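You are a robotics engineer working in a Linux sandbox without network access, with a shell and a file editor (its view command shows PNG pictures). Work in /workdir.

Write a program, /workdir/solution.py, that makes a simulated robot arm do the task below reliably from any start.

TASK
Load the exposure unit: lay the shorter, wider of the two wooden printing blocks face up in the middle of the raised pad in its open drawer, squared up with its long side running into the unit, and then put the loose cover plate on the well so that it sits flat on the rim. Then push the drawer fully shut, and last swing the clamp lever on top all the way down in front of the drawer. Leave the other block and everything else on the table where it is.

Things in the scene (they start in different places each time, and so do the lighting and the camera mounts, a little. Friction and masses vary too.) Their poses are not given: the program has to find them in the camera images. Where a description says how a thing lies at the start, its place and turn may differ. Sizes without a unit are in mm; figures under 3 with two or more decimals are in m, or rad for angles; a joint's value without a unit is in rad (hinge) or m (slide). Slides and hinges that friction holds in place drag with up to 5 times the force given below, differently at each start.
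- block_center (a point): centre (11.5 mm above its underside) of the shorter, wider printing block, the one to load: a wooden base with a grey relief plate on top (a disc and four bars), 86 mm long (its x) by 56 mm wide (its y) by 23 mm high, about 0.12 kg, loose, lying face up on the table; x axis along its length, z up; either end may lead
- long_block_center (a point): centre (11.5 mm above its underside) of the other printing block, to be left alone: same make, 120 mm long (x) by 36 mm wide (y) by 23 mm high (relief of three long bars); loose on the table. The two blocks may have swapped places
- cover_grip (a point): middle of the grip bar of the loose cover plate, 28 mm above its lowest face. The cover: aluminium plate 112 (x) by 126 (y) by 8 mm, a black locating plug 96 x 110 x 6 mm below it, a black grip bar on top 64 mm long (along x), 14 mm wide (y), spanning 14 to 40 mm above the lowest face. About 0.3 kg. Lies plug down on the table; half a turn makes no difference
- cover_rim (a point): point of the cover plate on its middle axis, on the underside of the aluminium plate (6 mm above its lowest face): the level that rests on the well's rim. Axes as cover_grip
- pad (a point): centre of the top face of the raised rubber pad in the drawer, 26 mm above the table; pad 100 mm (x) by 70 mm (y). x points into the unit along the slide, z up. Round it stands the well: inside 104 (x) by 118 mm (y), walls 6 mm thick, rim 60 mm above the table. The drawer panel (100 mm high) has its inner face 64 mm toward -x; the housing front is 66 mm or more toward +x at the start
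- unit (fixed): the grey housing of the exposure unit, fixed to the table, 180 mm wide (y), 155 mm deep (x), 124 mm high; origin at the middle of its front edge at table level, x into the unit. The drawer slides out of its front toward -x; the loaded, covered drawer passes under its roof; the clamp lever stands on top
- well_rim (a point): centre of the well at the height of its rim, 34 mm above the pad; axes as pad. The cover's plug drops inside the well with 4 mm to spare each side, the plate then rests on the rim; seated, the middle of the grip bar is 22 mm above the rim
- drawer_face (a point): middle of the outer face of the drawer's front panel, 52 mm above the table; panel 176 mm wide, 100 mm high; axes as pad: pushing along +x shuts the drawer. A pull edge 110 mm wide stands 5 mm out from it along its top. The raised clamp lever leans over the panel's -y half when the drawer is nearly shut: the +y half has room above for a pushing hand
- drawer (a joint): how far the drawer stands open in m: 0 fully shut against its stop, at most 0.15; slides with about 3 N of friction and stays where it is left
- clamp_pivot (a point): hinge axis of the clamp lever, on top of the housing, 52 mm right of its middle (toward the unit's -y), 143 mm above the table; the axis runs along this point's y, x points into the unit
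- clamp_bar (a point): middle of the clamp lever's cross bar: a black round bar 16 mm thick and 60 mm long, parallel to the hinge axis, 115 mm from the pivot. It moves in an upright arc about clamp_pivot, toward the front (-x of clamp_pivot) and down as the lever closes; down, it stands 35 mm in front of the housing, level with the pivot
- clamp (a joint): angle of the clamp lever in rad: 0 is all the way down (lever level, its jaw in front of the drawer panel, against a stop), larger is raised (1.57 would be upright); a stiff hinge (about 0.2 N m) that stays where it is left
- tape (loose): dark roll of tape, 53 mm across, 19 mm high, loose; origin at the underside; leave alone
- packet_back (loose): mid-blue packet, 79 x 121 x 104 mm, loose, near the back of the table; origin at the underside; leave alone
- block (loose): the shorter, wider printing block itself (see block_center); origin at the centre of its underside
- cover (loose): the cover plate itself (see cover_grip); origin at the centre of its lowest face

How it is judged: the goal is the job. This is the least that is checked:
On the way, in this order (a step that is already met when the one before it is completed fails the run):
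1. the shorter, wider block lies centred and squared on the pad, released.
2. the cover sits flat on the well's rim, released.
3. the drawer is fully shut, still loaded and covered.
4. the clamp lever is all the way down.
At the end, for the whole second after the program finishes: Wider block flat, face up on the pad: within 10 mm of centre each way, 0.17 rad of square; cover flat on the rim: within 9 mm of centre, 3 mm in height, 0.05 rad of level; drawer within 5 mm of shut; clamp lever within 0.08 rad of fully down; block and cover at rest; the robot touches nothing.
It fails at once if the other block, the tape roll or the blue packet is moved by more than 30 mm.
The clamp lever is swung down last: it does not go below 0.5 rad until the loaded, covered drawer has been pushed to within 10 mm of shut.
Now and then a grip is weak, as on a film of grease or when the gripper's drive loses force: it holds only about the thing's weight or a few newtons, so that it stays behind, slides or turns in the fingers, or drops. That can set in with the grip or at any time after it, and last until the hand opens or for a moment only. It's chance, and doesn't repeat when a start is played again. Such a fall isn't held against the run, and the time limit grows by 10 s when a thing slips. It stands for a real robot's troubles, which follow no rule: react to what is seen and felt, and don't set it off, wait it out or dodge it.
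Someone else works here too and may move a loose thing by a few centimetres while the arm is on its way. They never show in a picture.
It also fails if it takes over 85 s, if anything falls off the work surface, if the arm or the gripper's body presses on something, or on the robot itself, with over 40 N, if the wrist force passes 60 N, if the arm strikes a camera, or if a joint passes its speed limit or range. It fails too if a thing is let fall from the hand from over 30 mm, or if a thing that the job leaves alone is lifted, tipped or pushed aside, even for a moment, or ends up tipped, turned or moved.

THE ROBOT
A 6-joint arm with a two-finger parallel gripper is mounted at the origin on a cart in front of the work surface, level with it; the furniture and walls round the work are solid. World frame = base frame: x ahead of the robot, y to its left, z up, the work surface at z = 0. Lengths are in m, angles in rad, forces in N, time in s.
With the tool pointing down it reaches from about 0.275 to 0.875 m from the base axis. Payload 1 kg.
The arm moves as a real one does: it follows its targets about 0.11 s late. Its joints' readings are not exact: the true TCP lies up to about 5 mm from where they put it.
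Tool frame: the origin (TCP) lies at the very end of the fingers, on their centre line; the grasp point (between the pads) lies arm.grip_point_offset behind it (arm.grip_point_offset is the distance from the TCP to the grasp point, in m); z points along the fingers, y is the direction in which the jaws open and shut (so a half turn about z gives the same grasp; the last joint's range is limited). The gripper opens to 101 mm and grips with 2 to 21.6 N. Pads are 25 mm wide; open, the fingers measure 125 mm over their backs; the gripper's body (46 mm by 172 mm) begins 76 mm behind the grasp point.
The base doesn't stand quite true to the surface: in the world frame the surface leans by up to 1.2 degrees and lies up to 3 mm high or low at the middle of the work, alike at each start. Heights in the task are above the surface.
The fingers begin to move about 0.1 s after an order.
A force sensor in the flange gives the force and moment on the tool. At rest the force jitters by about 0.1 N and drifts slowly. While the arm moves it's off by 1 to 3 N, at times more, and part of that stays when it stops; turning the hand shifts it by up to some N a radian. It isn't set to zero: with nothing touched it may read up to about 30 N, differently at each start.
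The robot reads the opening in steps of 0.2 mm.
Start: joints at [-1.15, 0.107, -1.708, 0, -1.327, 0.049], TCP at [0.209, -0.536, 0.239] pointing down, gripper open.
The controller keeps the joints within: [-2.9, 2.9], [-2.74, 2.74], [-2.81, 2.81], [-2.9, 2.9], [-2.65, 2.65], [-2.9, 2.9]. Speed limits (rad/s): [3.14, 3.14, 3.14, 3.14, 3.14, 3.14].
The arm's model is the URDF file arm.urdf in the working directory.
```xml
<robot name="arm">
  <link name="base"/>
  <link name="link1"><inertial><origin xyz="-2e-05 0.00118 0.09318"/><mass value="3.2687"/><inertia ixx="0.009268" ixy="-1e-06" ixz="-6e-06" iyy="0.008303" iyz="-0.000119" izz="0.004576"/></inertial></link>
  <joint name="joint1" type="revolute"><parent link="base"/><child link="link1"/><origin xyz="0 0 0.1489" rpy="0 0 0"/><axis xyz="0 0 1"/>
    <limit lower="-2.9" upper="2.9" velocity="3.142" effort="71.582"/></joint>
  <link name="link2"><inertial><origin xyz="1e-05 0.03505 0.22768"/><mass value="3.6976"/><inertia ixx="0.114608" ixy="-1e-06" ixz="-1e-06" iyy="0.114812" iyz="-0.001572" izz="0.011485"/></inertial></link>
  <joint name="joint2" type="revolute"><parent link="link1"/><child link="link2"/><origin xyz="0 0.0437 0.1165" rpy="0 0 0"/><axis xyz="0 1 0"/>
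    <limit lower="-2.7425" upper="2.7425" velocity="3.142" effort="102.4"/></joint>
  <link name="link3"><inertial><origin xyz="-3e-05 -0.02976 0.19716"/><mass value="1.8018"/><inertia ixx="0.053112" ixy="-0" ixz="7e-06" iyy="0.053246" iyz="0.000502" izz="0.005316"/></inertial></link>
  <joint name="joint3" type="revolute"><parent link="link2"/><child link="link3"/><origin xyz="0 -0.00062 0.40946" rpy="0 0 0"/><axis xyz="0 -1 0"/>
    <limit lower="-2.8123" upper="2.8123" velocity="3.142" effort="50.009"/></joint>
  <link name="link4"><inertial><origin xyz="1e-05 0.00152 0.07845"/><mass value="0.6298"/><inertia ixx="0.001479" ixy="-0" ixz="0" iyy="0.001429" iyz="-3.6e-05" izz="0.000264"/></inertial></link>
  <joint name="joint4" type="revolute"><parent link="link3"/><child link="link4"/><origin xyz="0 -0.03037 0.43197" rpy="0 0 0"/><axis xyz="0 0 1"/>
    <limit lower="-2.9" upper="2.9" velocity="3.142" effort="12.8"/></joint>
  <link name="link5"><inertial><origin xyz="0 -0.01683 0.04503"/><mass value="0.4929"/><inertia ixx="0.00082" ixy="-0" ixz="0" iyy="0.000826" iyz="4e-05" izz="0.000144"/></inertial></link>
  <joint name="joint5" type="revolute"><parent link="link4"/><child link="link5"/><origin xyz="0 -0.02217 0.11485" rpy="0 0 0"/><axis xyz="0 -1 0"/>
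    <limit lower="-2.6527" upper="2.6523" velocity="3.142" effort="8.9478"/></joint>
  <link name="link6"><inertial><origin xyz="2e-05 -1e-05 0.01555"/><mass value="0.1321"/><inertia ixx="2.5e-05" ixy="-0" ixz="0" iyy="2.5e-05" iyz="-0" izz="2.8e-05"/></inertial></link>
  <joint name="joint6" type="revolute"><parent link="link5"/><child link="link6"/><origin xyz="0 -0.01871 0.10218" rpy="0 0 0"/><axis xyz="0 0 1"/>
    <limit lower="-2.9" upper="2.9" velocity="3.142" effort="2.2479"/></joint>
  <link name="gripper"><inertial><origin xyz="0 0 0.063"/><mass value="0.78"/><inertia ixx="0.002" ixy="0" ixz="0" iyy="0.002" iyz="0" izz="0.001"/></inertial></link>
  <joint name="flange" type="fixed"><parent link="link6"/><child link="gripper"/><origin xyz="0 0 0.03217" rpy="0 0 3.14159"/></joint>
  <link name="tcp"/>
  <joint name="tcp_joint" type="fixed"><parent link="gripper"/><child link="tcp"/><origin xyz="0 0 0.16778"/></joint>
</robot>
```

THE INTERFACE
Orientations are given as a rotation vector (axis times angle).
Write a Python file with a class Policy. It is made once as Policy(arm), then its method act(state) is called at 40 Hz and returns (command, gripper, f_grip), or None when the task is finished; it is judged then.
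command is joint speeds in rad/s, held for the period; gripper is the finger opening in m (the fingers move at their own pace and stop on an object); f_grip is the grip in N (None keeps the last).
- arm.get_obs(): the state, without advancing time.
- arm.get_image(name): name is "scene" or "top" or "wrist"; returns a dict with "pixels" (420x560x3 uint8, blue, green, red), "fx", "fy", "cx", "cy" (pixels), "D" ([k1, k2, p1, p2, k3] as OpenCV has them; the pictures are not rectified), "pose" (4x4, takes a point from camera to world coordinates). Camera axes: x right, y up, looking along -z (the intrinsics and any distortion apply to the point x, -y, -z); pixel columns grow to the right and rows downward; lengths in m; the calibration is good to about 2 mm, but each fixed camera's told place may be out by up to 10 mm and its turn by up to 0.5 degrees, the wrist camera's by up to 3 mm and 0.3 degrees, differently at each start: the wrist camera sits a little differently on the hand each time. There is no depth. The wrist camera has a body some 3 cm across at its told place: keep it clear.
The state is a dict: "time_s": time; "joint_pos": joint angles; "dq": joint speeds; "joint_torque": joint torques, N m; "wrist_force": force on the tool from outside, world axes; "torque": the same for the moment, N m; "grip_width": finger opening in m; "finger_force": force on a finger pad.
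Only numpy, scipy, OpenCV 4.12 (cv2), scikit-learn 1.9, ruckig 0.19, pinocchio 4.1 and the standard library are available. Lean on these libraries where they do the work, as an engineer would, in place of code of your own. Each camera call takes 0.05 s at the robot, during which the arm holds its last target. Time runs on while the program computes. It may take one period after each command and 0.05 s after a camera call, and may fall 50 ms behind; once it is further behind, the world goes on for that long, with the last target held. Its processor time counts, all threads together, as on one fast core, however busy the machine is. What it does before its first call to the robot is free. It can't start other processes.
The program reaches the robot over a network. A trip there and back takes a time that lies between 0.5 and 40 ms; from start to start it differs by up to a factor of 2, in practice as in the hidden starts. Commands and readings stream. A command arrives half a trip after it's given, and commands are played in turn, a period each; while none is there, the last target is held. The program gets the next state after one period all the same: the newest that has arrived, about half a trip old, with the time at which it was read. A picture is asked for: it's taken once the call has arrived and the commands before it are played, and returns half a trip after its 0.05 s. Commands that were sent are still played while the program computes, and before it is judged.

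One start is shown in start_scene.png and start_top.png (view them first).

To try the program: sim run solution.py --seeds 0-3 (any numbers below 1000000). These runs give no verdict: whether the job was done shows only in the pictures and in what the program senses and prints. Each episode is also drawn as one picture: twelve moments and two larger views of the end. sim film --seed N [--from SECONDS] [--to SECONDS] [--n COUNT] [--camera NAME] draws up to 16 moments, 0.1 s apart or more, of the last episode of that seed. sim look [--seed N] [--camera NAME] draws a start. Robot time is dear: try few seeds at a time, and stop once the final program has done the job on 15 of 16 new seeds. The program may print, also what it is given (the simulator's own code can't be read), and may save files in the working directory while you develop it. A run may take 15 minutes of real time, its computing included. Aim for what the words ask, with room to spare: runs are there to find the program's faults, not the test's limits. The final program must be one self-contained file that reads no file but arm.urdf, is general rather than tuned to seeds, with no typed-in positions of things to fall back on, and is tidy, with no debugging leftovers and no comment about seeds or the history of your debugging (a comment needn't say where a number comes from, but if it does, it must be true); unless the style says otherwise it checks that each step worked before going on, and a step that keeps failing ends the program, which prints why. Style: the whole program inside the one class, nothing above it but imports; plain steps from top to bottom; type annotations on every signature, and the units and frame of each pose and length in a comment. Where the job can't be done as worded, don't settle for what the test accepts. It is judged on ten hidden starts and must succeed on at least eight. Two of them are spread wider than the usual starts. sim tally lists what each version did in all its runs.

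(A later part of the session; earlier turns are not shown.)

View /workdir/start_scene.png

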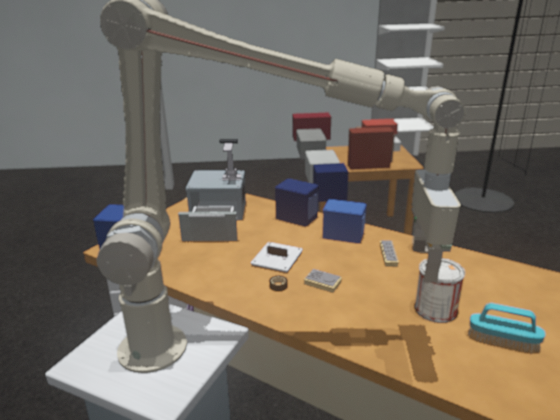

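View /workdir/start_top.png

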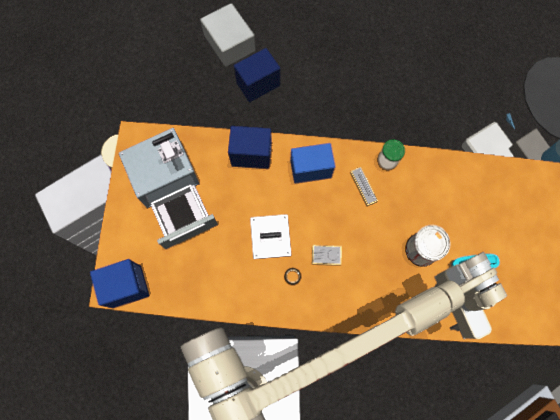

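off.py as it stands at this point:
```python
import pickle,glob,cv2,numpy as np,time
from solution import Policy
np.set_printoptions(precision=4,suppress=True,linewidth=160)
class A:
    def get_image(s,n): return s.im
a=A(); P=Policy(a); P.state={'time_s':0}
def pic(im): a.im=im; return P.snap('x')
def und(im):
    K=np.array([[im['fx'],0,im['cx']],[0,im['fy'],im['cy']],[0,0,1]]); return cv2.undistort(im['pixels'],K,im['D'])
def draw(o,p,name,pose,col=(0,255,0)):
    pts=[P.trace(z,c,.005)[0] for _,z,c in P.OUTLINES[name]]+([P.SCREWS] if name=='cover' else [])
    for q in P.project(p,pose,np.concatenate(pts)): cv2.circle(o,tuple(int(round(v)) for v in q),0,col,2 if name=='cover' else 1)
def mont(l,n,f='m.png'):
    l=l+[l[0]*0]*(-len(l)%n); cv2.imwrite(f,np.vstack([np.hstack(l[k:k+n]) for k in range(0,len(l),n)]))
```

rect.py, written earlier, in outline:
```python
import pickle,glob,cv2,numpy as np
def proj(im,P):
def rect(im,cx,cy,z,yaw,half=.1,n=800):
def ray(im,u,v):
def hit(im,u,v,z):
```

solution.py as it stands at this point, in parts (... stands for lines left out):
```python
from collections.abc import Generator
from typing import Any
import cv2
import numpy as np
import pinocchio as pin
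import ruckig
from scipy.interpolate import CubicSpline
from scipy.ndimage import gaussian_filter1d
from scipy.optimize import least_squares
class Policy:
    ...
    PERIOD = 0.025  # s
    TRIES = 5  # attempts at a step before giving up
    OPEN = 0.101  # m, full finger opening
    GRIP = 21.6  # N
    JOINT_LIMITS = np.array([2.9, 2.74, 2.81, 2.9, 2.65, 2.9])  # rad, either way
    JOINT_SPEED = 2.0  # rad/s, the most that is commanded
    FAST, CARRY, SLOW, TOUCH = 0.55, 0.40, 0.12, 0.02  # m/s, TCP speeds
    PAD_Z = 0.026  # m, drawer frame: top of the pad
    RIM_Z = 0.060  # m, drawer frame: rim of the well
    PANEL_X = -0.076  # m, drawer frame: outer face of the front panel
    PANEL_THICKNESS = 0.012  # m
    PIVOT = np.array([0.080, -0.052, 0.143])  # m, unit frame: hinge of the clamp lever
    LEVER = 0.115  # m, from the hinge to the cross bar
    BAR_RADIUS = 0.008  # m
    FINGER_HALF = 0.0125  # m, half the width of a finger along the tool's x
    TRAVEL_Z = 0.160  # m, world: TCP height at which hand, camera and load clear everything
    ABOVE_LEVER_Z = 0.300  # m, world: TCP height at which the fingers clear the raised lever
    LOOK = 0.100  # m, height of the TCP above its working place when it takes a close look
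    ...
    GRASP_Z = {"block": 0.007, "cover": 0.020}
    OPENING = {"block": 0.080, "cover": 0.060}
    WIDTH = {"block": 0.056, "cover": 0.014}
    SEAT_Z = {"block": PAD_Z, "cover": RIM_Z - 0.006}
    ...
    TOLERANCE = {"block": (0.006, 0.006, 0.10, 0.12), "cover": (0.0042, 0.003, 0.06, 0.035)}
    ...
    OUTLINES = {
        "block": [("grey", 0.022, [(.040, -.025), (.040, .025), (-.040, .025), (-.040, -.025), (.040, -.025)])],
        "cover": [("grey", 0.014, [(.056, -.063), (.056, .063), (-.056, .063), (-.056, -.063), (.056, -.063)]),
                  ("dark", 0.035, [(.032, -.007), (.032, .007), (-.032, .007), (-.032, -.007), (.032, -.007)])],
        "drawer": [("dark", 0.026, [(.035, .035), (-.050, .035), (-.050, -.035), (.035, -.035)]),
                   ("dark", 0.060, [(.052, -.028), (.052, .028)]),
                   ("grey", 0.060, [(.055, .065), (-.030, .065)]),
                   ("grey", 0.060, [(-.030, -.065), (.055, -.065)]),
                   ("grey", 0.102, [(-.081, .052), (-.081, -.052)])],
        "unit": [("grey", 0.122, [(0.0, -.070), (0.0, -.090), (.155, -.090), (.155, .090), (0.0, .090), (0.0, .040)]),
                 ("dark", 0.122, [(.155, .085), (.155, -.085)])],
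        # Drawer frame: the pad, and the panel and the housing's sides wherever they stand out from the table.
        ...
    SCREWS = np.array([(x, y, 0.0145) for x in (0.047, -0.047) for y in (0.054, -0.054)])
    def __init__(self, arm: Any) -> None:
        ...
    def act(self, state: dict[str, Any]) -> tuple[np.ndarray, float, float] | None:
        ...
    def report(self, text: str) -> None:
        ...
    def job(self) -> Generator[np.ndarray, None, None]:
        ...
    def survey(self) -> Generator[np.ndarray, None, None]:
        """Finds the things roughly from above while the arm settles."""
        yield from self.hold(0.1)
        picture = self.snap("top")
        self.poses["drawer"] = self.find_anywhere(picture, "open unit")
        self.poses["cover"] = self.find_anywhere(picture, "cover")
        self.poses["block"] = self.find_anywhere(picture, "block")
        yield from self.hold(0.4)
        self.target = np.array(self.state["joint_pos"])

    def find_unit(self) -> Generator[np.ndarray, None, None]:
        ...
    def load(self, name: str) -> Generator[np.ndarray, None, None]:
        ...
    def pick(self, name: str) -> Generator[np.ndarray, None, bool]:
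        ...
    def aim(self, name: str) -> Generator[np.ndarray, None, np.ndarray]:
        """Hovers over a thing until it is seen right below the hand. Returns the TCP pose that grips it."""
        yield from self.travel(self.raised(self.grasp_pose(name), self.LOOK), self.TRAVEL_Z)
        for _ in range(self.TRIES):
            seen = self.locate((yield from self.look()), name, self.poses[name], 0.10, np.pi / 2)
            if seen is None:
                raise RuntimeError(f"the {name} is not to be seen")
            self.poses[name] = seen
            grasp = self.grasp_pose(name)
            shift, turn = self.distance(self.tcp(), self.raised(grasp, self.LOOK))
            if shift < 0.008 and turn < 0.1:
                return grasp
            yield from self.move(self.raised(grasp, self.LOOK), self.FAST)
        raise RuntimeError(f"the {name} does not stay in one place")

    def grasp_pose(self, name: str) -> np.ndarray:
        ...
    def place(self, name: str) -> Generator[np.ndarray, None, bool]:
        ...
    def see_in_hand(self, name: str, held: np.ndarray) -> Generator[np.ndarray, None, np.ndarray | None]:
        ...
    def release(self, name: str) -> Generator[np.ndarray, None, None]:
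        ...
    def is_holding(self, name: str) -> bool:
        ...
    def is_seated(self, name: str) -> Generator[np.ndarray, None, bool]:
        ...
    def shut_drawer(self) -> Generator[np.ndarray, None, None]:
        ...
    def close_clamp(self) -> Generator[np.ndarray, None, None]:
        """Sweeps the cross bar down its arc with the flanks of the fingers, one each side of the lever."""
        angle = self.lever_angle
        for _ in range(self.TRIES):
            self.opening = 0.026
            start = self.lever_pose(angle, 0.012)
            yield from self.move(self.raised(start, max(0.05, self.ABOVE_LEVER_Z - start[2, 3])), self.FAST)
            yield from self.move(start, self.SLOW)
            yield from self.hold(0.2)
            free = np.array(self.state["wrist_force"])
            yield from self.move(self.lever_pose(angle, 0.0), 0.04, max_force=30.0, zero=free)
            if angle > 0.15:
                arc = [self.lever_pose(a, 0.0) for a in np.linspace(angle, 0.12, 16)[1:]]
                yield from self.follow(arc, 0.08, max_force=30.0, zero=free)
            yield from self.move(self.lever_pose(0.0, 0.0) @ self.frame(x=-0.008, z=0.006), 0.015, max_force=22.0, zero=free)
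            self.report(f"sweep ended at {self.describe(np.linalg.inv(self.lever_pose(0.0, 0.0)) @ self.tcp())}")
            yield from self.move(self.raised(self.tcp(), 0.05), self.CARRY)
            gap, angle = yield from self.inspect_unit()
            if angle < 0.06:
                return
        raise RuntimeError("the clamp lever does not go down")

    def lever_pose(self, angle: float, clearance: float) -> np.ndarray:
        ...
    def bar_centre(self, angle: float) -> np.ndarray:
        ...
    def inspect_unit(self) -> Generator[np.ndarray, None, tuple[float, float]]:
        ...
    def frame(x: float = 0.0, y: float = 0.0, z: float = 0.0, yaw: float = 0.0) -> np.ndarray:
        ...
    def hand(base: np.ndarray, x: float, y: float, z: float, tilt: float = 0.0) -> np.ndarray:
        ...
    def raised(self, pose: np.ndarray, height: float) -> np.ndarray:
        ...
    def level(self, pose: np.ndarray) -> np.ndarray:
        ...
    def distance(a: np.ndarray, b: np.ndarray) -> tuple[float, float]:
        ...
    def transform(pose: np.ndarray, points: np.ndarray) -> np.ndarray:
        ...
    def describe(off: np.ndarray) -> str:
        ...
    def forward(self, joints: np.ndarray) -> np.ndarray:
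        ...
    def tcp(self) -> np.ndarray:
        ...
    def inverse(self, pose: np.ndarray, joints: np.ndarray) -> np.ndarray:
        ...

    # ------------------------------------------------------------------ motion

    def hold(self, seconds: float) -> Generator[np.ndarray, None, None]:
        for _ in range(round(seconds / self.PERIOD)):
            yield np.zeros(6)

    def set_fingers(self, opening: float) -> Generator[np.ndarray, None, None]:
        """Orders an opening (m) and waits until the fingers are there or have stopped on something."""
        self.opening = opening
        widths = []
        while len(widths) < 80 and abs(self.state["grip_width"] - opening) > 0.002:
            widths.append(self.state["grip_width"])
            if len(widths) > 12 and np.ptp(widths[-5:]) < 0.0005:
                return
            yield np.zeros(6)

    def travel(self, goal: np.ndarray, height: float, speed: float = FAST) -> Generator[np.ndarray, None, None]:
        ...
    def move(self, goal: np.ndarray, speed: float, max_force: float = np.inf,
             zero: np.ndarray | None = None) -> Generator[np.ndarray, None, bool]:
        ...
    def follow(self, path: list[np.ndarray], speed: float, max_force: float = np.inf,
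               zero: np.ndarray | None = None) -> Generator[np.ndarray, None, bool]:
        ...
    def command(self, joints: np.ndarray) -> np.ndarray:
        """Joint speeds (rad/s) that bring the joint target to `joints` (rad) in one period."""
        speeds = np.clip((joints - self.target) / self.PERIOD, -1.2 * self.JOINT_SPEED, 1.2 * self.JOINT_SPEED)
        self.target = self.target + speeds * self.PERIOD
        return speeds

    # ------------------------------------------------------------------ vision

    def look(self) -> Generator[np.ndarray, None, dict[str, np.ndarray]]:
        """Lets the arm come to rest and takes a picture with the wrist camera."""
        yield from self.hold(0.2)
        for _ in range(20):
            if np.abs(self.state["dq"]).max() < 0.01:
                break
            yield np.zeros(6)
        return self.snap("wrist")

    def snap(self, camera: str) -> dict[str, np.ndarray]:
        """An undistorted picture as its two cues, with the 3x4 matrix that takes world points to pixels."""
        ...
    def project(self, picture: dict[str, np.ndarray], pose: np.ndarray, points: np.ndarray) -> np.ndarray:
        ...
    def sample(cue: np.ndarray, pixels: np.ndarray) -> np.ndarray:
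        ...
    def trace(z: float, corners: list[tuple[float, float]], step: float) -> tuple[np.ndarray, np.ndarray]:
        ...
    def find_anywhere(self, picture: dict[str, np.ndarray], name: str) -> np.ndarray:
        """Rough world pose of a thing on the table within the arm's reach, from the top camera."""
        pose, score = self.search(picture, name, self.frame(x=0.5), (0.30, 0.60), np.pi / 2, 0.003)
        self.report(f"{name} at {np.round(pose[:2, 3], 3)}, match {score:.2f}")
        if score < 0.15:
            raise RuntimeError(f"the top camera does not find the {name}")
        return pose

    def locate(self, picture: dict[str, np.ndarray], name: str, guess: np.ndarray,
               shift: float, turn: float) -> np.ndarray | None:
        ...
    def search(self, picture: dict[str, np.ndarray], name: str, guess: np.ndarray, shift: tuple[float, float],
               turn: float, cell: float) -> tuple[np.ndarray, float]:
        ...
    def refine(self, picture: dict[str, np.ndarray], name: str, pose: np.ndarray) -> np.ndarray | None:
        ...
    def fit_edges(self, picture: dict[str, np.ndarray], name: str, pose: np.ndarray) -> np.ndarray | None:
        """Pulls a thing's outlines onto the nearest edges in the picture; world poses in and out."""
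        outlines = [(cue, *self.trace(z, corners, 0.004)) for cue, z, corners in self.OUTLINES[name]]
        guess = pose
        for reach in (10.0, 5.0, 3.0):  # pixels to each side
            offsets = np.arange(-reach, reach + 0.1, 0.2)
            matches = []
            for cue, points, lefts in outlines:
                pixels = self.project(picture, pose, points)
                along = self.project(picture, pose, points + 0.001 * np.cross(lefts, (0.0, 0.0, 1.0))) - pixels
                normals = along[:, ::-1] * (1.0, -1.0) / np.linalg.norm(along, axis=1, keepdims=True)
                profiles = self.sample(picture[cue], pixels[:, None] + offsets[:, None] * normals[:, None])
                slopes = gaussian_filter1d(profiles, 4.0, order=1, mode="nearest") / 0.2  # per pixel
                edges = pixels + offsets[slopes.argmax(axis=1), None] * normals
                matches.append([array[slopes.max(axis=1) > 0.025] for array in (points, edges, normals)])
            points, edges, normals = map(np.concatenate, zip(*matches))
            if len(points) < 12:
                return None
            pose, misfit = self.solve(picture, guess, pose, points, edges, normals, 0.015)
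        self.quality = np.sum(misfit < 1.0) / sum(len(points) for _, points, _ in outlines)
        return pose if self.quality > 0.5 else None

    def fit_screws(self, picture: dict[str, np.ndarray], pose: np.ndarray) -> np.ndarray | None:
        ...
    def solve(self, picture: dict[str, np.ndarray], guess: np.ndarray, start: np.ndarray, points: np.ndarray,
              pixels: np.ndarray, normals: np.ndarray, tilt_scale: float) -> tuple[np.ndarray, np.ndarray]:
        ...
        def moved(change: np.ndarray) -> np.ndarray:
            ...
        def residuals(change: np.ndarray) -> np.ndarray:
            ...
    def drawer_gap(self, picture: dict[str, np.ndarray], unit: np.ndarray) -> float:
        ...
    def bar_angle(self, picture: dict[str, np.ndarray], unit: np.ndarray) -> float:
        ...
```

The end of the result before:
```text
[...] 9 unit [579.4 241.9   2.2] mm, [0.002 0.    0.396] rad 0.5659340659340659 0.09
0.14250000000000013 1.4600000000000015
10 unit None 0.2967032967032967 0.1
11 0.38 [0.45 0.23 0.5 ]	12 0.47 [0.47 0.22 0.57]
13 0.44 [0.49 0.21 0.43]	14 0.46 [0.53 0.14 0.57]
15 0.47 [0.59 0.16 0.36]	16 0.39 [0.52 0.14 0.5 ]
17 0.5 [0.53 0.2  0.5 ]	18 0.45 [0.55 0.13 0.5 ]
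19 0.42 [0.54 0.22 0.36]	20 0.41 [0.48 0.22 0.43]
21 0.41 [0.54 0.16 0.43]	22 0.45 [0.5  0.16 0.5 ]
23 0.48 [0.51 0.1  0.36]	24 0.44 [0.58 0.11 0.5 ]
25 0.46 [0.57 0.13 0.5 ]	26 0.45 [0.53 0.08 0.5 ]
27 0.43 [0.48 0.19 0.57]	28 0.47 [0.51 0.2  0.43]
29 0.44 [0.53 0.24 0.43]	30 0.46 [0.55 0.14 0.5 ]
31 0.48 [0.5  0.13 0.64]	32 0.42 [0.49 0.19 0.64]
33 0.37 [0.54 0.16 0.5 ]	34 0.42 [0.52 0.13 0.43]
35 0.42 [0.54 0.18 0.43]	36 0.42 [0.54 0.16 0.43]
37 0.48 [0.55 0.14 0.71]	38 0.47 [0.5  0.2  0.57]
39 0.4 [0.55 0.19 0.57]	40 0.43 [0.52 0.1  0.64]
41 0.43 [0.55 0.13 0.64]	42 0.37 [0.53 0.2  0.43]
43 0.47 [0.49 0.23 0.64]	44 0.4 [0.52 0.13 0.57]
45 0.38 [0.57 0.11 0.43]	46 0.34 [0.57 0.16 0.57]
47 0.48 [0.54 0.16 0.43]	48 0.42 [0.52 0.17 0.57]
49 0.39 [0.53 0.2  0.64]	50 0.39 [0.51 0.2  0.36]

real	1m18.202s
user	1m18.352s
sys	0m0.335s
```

```bash
cd /workdir; python - <<'E'
s=open('solution.py').read()
s=s.replace('self.quality > 0.5','self.quality > (0.35 if name == "unit" else 0.5)').replace('np.pi / 2, 0.003)','np.pi / 2, 0.004)')
s=s.replace('''            gap, angle = yield from self.inspect_unit()
            if angle < 0.06:
''','''            yield from self.move(self.tcp() @ self.frame(z=-0.04), self.CARRY)
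            yield from self.set_fingers(self.OPEN)
            angle = self.bar_angle((yield from self.look()), self.poses["unit"])
            self.report(f"the lever stands at {angle:.2f} rad")
            if angle < 0.2:
''')
open('solution.py','w').write(s)
E
cat > run.sh <<'E'
cat solution.py devtail.txt > dev.py; sim run dev.py --seeds $1
E
sh run.sh 0
```

```text
seed 0: ran (10.19 s, 0.17 s of it while the program computed)
  peaks (forces smoothed over 0.04 s; joint_speed as a share of its limit): {'wrist_N': 2.03, 'joint_speed': 0.44}
  printed:
    id 2215203
      0.1 s  open unit at [0.52  0.212], match 0.48
      0.1 s  cover at [ 0.448 -0.024], match 0.89
      0.1 s  block at [ 0.512 -0.328], match 0.84
      8.9 s  giving up: the block does not stay in one place
seed 0 drawn, picture: /workdir/pics/film_3_0.png
1 run
```

```bash
cd /workdir; cat > show.py <<'E'
from off import *
import sys
f=f'd/r{sys.argv[1]}.pkl' if len(sys.argv)>1 and sys.argv[1]!='-' else sorted(glob.glob('d/r*.pkl'))[-1]
D=pickle.load(open(f,'rb')); out=[]
sel=[int(x) for x in sys.argv[2].split(',')] if len(sys.argv)>2 else range(1,len(D['ims']))
for k in sel:
    im=D['ims'][k]; o=und(im); p=pic(im)
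    for i,n,g,r,q in D['fits']:
        if i==k:
            print(k,round(im['t'],1),n,None if r is None else P.describe(r),q,'tcp',im['T'][:3,3])
            draw(o,p,n,g if r is None else r,(0,0,255) if r is None else (0,255,0))
    cv2.putText(o,'%d t=%.1f'%(k,im['t']),(5,20),0,.6,(255,255,0),2); out.append(o)
mont(out,4 if len(out)>9 else 3)
E
python show.py; python -c "
from off import *
D=pickle.load(open(sorted(glob.glob('d/r*.pkl'))[-1],'rb'))
for st,q,w in D['log'][:30:2]+D['log'][30::20]: print(round(st['time_s'],3),st['joint_pos']-q,st['joint_pos'][1:3])"
```

```text
1 3.5 drawer [509.7 211.8   4.6] mm, [-0.004 -0.02   0.398] rad 0.971830985915493 tcp [0.5242 0.2129 0.3142]
2 4.3 drawer [509.3 211.7   2.7] mm, [-0.002 -0.011  0.398] rad 0.9929577464788732 tcp [0.5162 0.2136 0.248 ]
3 7.1 block [ 506.7 -326.2   -1.6] mm, [ 0.02   0.013 -1.49 ] rad 1.0 tcp [ 0.521  -0.3335  0.1217]
4 7.6 block [ 506.7 -326.1   -1.7] mm, [ 0.024  0.015 -1.489] rad 1.0 tcp [ 0.5149 -0.3319  0.1192]
5 8.0 block [ 506.8 -326.    -1.8] mm, [ 0.029  0.015 -1.49 ] rad 1.0 tcp [ 0.5146 -0.3318  0.1188]
6 8.4 block [ 506.8 -326.    -1.9] mm, [ 0.031  0.015 -1.489] rad 1.0 tcp [ 0.5147 -0.3318  0.1189]
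7 8.7 block [ 506.8 -326.    -2. ] mm, [ 0.032  0.014 -1.491] rad 1.0 tcp [ 0.5146 -0.3318  0.1187]
0.0 [-1.1499  0.1164 -1.7219  0.0027 -1.3267  0.049 ] [ 0.1164 -1.7219]
0.05 [-1.1498  0.117  -1.7228  0.003  -1.327   0.049 ] [ 0.117  -1.7228]
0.1 [-1.1497  0.1169 -1.7227  0.003  -1.3269  0.049 ] [ 0.1169 -1.7227]
0.383 [-1.1498  0.1163 -1.7219  0.0028 -1.3267  0.049 ] [ 0.1163 -1.7219]
0.433 [-1.1497  0.1162 -1.7217  0.0028 -1.3267  0.049 ] [ 0.1162 -1.7217]
0.483 [-1.1499  0.1166 -1.7223  0.0028 -1.3269  0.049 ] [ 0.1166 -1.7223]
0.533 [-1.1499  0.1169 -1.7227  0.0029 -1.3269  0.049 ] [ 0.1169 -1.7227]
0.583 [-1.1498  0.1166 -1.7223  0.0029 -1.3269  0.049 ] [ 0.1166 -1.7223]
0.633 [-1.1498  0.1163 -1.7218  0.0027 -1.3267  0.049 ] [ 0.1163 -1.7218]
0.683 [-1.1499  0.1164 -1.7219  0.0027 -1.3268  0.049 ] [ 0.1164 -1.7219]
0.733 [-0.      0.     -0.      0.      0.0001 -0.    ] [ 0.1167 -1.7225]
0.783 [-0.      0.0008 -0.0013  0.      0.0019 -0.    ] [ 0.1168 -1.7225]
0.833 [-0.      0.0029 -0.0054 -0.0001  0.009  -0.    ] [ 0.1165 -1.7221]
0.883 [ 0.      0.0073 -0.0141 -0.0001  0.0216 -0.0001] [ 0.1163 -1.7216]
0.933 [-0.      0.013  -0.0261 -0.0001  0.0365 -0.0001] [ 0.1156 -1.7198]
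0.983 [-0.0001  0.0167 -0.0369 -0.0004  0.05   -0.0002] [ 0.1125 -1.7135]
1.483 [-0.0224  0.0215  0.0406 -0.0028 -0.001   0.0115] [ 0.0712 -1.6129]
1.983 [-0.1571  0.072   0.0854 -0.0038  0.0118 -0.0042] [-0.2142 -1.874 ]
2.483 [-0.1782 -0.0574 -0.0167 -0.0022 -0.0136 -0.0272] [-0.3735 -1.9993]
2.983 [-0.0715 -0.0961 -0.0679  0.0004 -0.0043  0.0317] [-0.0917 -1.7677]
3.542 [-0.0005 -0.0115  0.0141 -0.0031 -0.0017 -0.0001] [ 0.0345 -1.6439]
4.042 [-0.002  -0.0092  0.0205 -0.0025 -0.0126 -0.0038] [ 0.0445 -1.7508]
4.6 [-0.0003 -0.0251  0.0414 -0.0033 -0.0377 -0.0001] [ 0.0442 -1.7579]
5.1 [ 0.0201  0.0004  0.0274 -0.0027 -0.001  -0.0215] [ 0.0995 -1.8346]
5.6 [ 0.1471 -0.0099  0.0197 -0.0029 -0.0015 -0.1167] [ 0.0054 -1.9323]
6.1 [ 0.0955 -0.0751 -0.0567 -0.0036  0.008  -0.1146] [ 0.1228 -1.813 ]
6.6 [ 0.0002 -0.0305  0.032  -0.0028 -0.0353 -0.0002] [ 0.2342 -1.6897]
7.1 [ 0.0008 -0.0105  0.0164 -0.0029  0.0002  0.0001] [ 0.2867 -1.7275]
7.725 [-0.0003 -0.0101  0.0152 -0.0028 -0.0005  0.0007] [ 0.277  -1.7447]
8.283 [-0.0005 -0.0102  0.0149 -0.0028 -0.0003 -0.0005] [ 0.2771 -1.7451]
```

```bash
cd /workdir; python - <<'E'
s=open('solution.py').read()
a=s.index('    def look(self)'); b=s.index('    def snap(')
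s=s[:a]+'''    def look(self) -> Generator[np.ndarray, None, dict[str, np.ndarray]]:
        """Lets the arm come to rest and takes a picture with the wrist camera."""
        yield from self.settle()
        return self.snap("wrist")

'''+s[b:]
s=s.replace('''    def set_fingers(''','''    def settle(self) -> Generator[np.ndarray, None, None]:
        """Waits until the free arm stands still, then takes its joint readings as the target."""
        readings = []
        while len(readings) < 10 or (len(readings) < 30 and np.ptp(readings[-5:], axis=0).max() > 0.001):
            yield np.zeros(6)
            readings.append(self.state["joint_pos"])
        self.target = np.mean(readings[-3:], axis=0)

    def set_fingers(''')
s=s.replace('''        yield from self.hold(0.4)
        self.target = np.array(self.state["joint_pos"])
''','''        yield from self.settle()
''').replace("        yield from self.hold(0.1)\n        picture = self.snap(\"top\")","        picture = self.snap(\"top\")")
s=s.replace('name, self.poses[name], 0.10, np.pi / 2)','name, self.level(self.poses[name]), 0.10, np.pi / 2)')
open('solution.py','w').write(s)
E
sh run.sh 0; python show.py
```

View /workdir/m.png

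```text
seed 0: ran (18.41 s, 0.45 s of it while the program computed)
  peaks (forces smoothed over 0.04 s; joint_speed as a share of its limit): {'wrist_N': 8.13, 'joint_speed': 0.44}
  printed:
    id 2215727
      0.0 s  open unit at [0.52  0.212], match 0.48
      0.0 s  cover at [ 0.448 -0.024], match 0.89
      0.0 s  block at [ 0.512 -0.328], match 0.84
      9.6 s  block in hand [ 0.2 -0.9  1.1] mm, [0.012 0.018 0.003] rad
     12.4 s  block in hand [ 0.2 -1.   0.9] mm, [0.004 0.012 0.003] rad
     15.0 s  set down -1.0 mm above the expected height
     16.5 s  drawer [ 0.8  0.1 -0.8] mm, [-0.003 -0.019  0.   ] rad
     16.5 s  the block is not seen where it was let go
     17.0 s  giving up: the block is not to be seen
seed 0 drawn, picture: /workdir/pics/film_4_0.png
1 run
1 3.5 drawer [509.7 211.8   4.6] mm, [-0.005 -0.02   0.398] rad 0.9366197183098591 tcp [0.5242 0.2129 0.3141]
2 4.5 drawer [509.5 211.8   2.6] mm, [ 0.    -0.015  0.397] rad 0.9929577464788732 tcp [0.5106 0.2121 0.2344]
3 7.3 block [ 506.7 -326.2   -1.6] mm, [ 0.02   0.015 -1.489] rad 1.0 tcp [ 0.5125 -0.3274  0.1073]
4 9.6 block [ 505.2 -326.6   -1.3] mm, [ 0.023  0.007 -1.487] rad 0.96875 tcp [ 0.506  -0.3263  0.0047]
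5 12.4 block [509.3 210.3 153.9] mm, [0.001 0.014 0.399] rad 0.984375 tcp [0.5087 0.2111 0.1599]
6 16.5 drawer [510.2 212.2   1.8] mm, [ 0.001 -0.019  0.397] rad 0.8873239436619719 tcp [0.5118 0.2148 0.1326]
6 16.5 block None 0.4375 tcp [0.5118 0.2148 0.1326]
7 17.0 block None 0.359375 tcp [0.5114 0.213  0.135 ]
```

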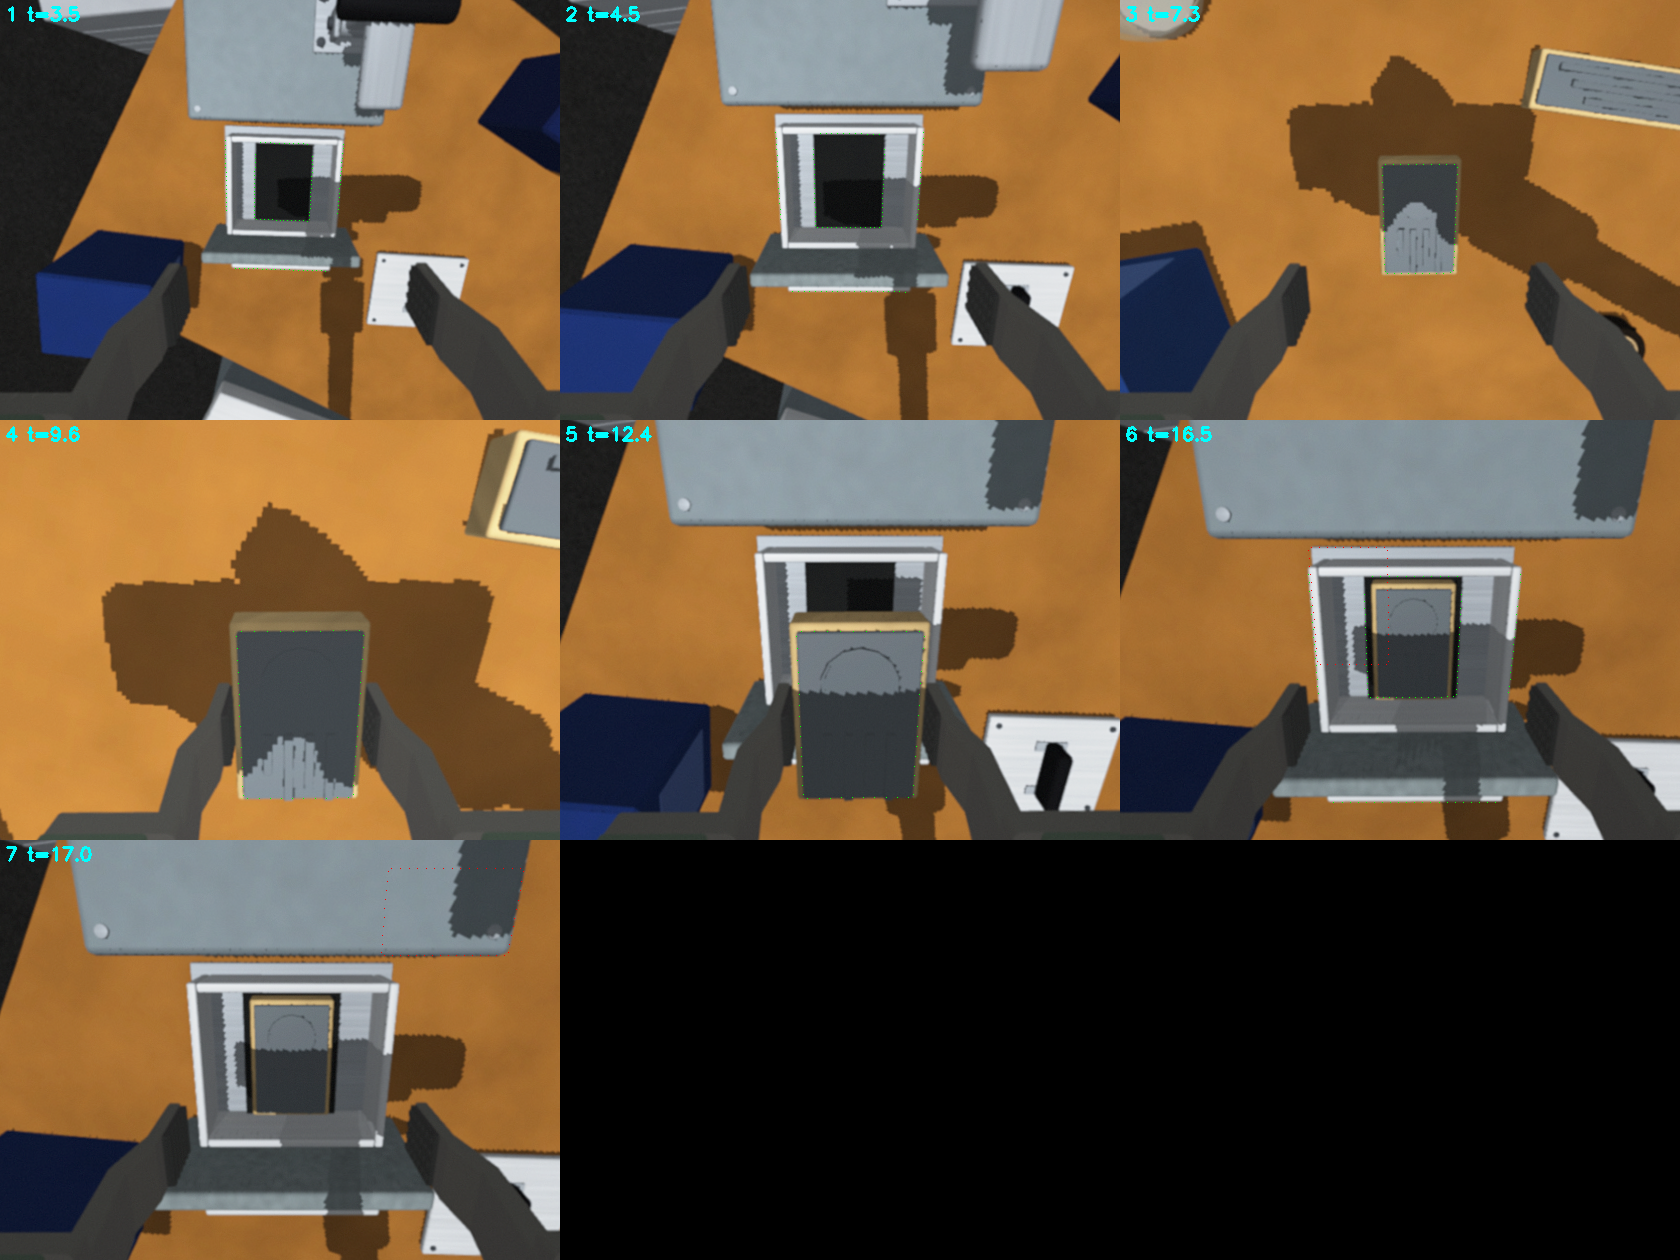

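```bash
cd /workdir; for s in $(seq 140 199); do sim look --seed $s --camera top; done | tail -1
cat > t3.py <<'E'
from off import *
from rect import tri
ims,log=pickle.load(open('d/e220452.pkl','rb'))
P.report=lambda t:None; res=[]
for i in range(11,111):
    im=dict(ims[0],pixels=cv2.imread(f'pics/look_{i}.png')); p=pic(im); o=und(im); f=o.astype(float)
    w=(f[...,2]-f[...,0])/(f[...,2]+f[...,0]+15)
    blue=cv2.morphologyEx((w<-.2).astype(np.uint8),cv2.MORPH_OPEN,np.ones((5,5)))
    m=cv2.morphologyEx((f.min(-1)>130).astype(np.uint8),cv2.MORPH_CLOSE,np.ones((5,5))); m[:,:400]=0; m[:195]=0; m[:,470:]=0; m[275:]=0; m=cv2.morphologyEx(m,cv2.MORPH_OPEN,cv2.getStructuringElement(2,(19,19)))
    for n in ('cover','block'):
        r,s=P.search(p,n,P.frame(x=.5),(.3,.6),np.pi/2,.004)
        g=np.stack([*np.meshgrid(np.arange(-.2,.2,.002),np.arange(-.2,.2,.002)),np.full((200,200),.104)],-1)
        d=np.hypot(np.maximum(abs(g[...,0])-.023,0),np.maximum(abs(g[...,1])-.086,0)); px=P.project(p,r,g)
        dd=[d[P.sample(k,px)>0].min(initial=.2) for k in (blue,m)]
        c=P.project(p,r,np.array([[x,y,.1] for x,y in [(.023,.086),(.023,-.086),(-.023,-.086),(-.023,.086)]]))
        oo=o.copy(); cv2.polylines(oo,[c.astype(int)],True,(0,0,255)); u,v=c.mean(0).astype(int)
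        res.append((min(dd),i+89,n,s,cv2.resize(oo[v-70:v+70,u-70:u+70],(420,420))))
res.sort(key=lambda r:r[0]); print([(round(r[0]*1e3),*r[1:3]) for r in res[:16]], min(r[3] for r in res)); mont([r[4] for r in res[:12]],4)
E
python t3.py
```

View /workdir/m.png

```text
picture: /workdir/pics/look_110.png
[(0, 118, 'block'), (0, 127, 'block'), (0, 130, 'cover'), (0, 145, 'block'), (0, 149, 'block'), (0, 157, 'cover'), (0, 178, 'cover'), (0, 179, 'block'), (0, 181, 'block'), (0, 193, 'block'), (0, 197, 'block'), (2, 187, 'cover'), (4, 167, 'block'), (8, 140, 'block'), (10, 115, 'block'), (10, 116, 'block')] 0.6802068948745728
```

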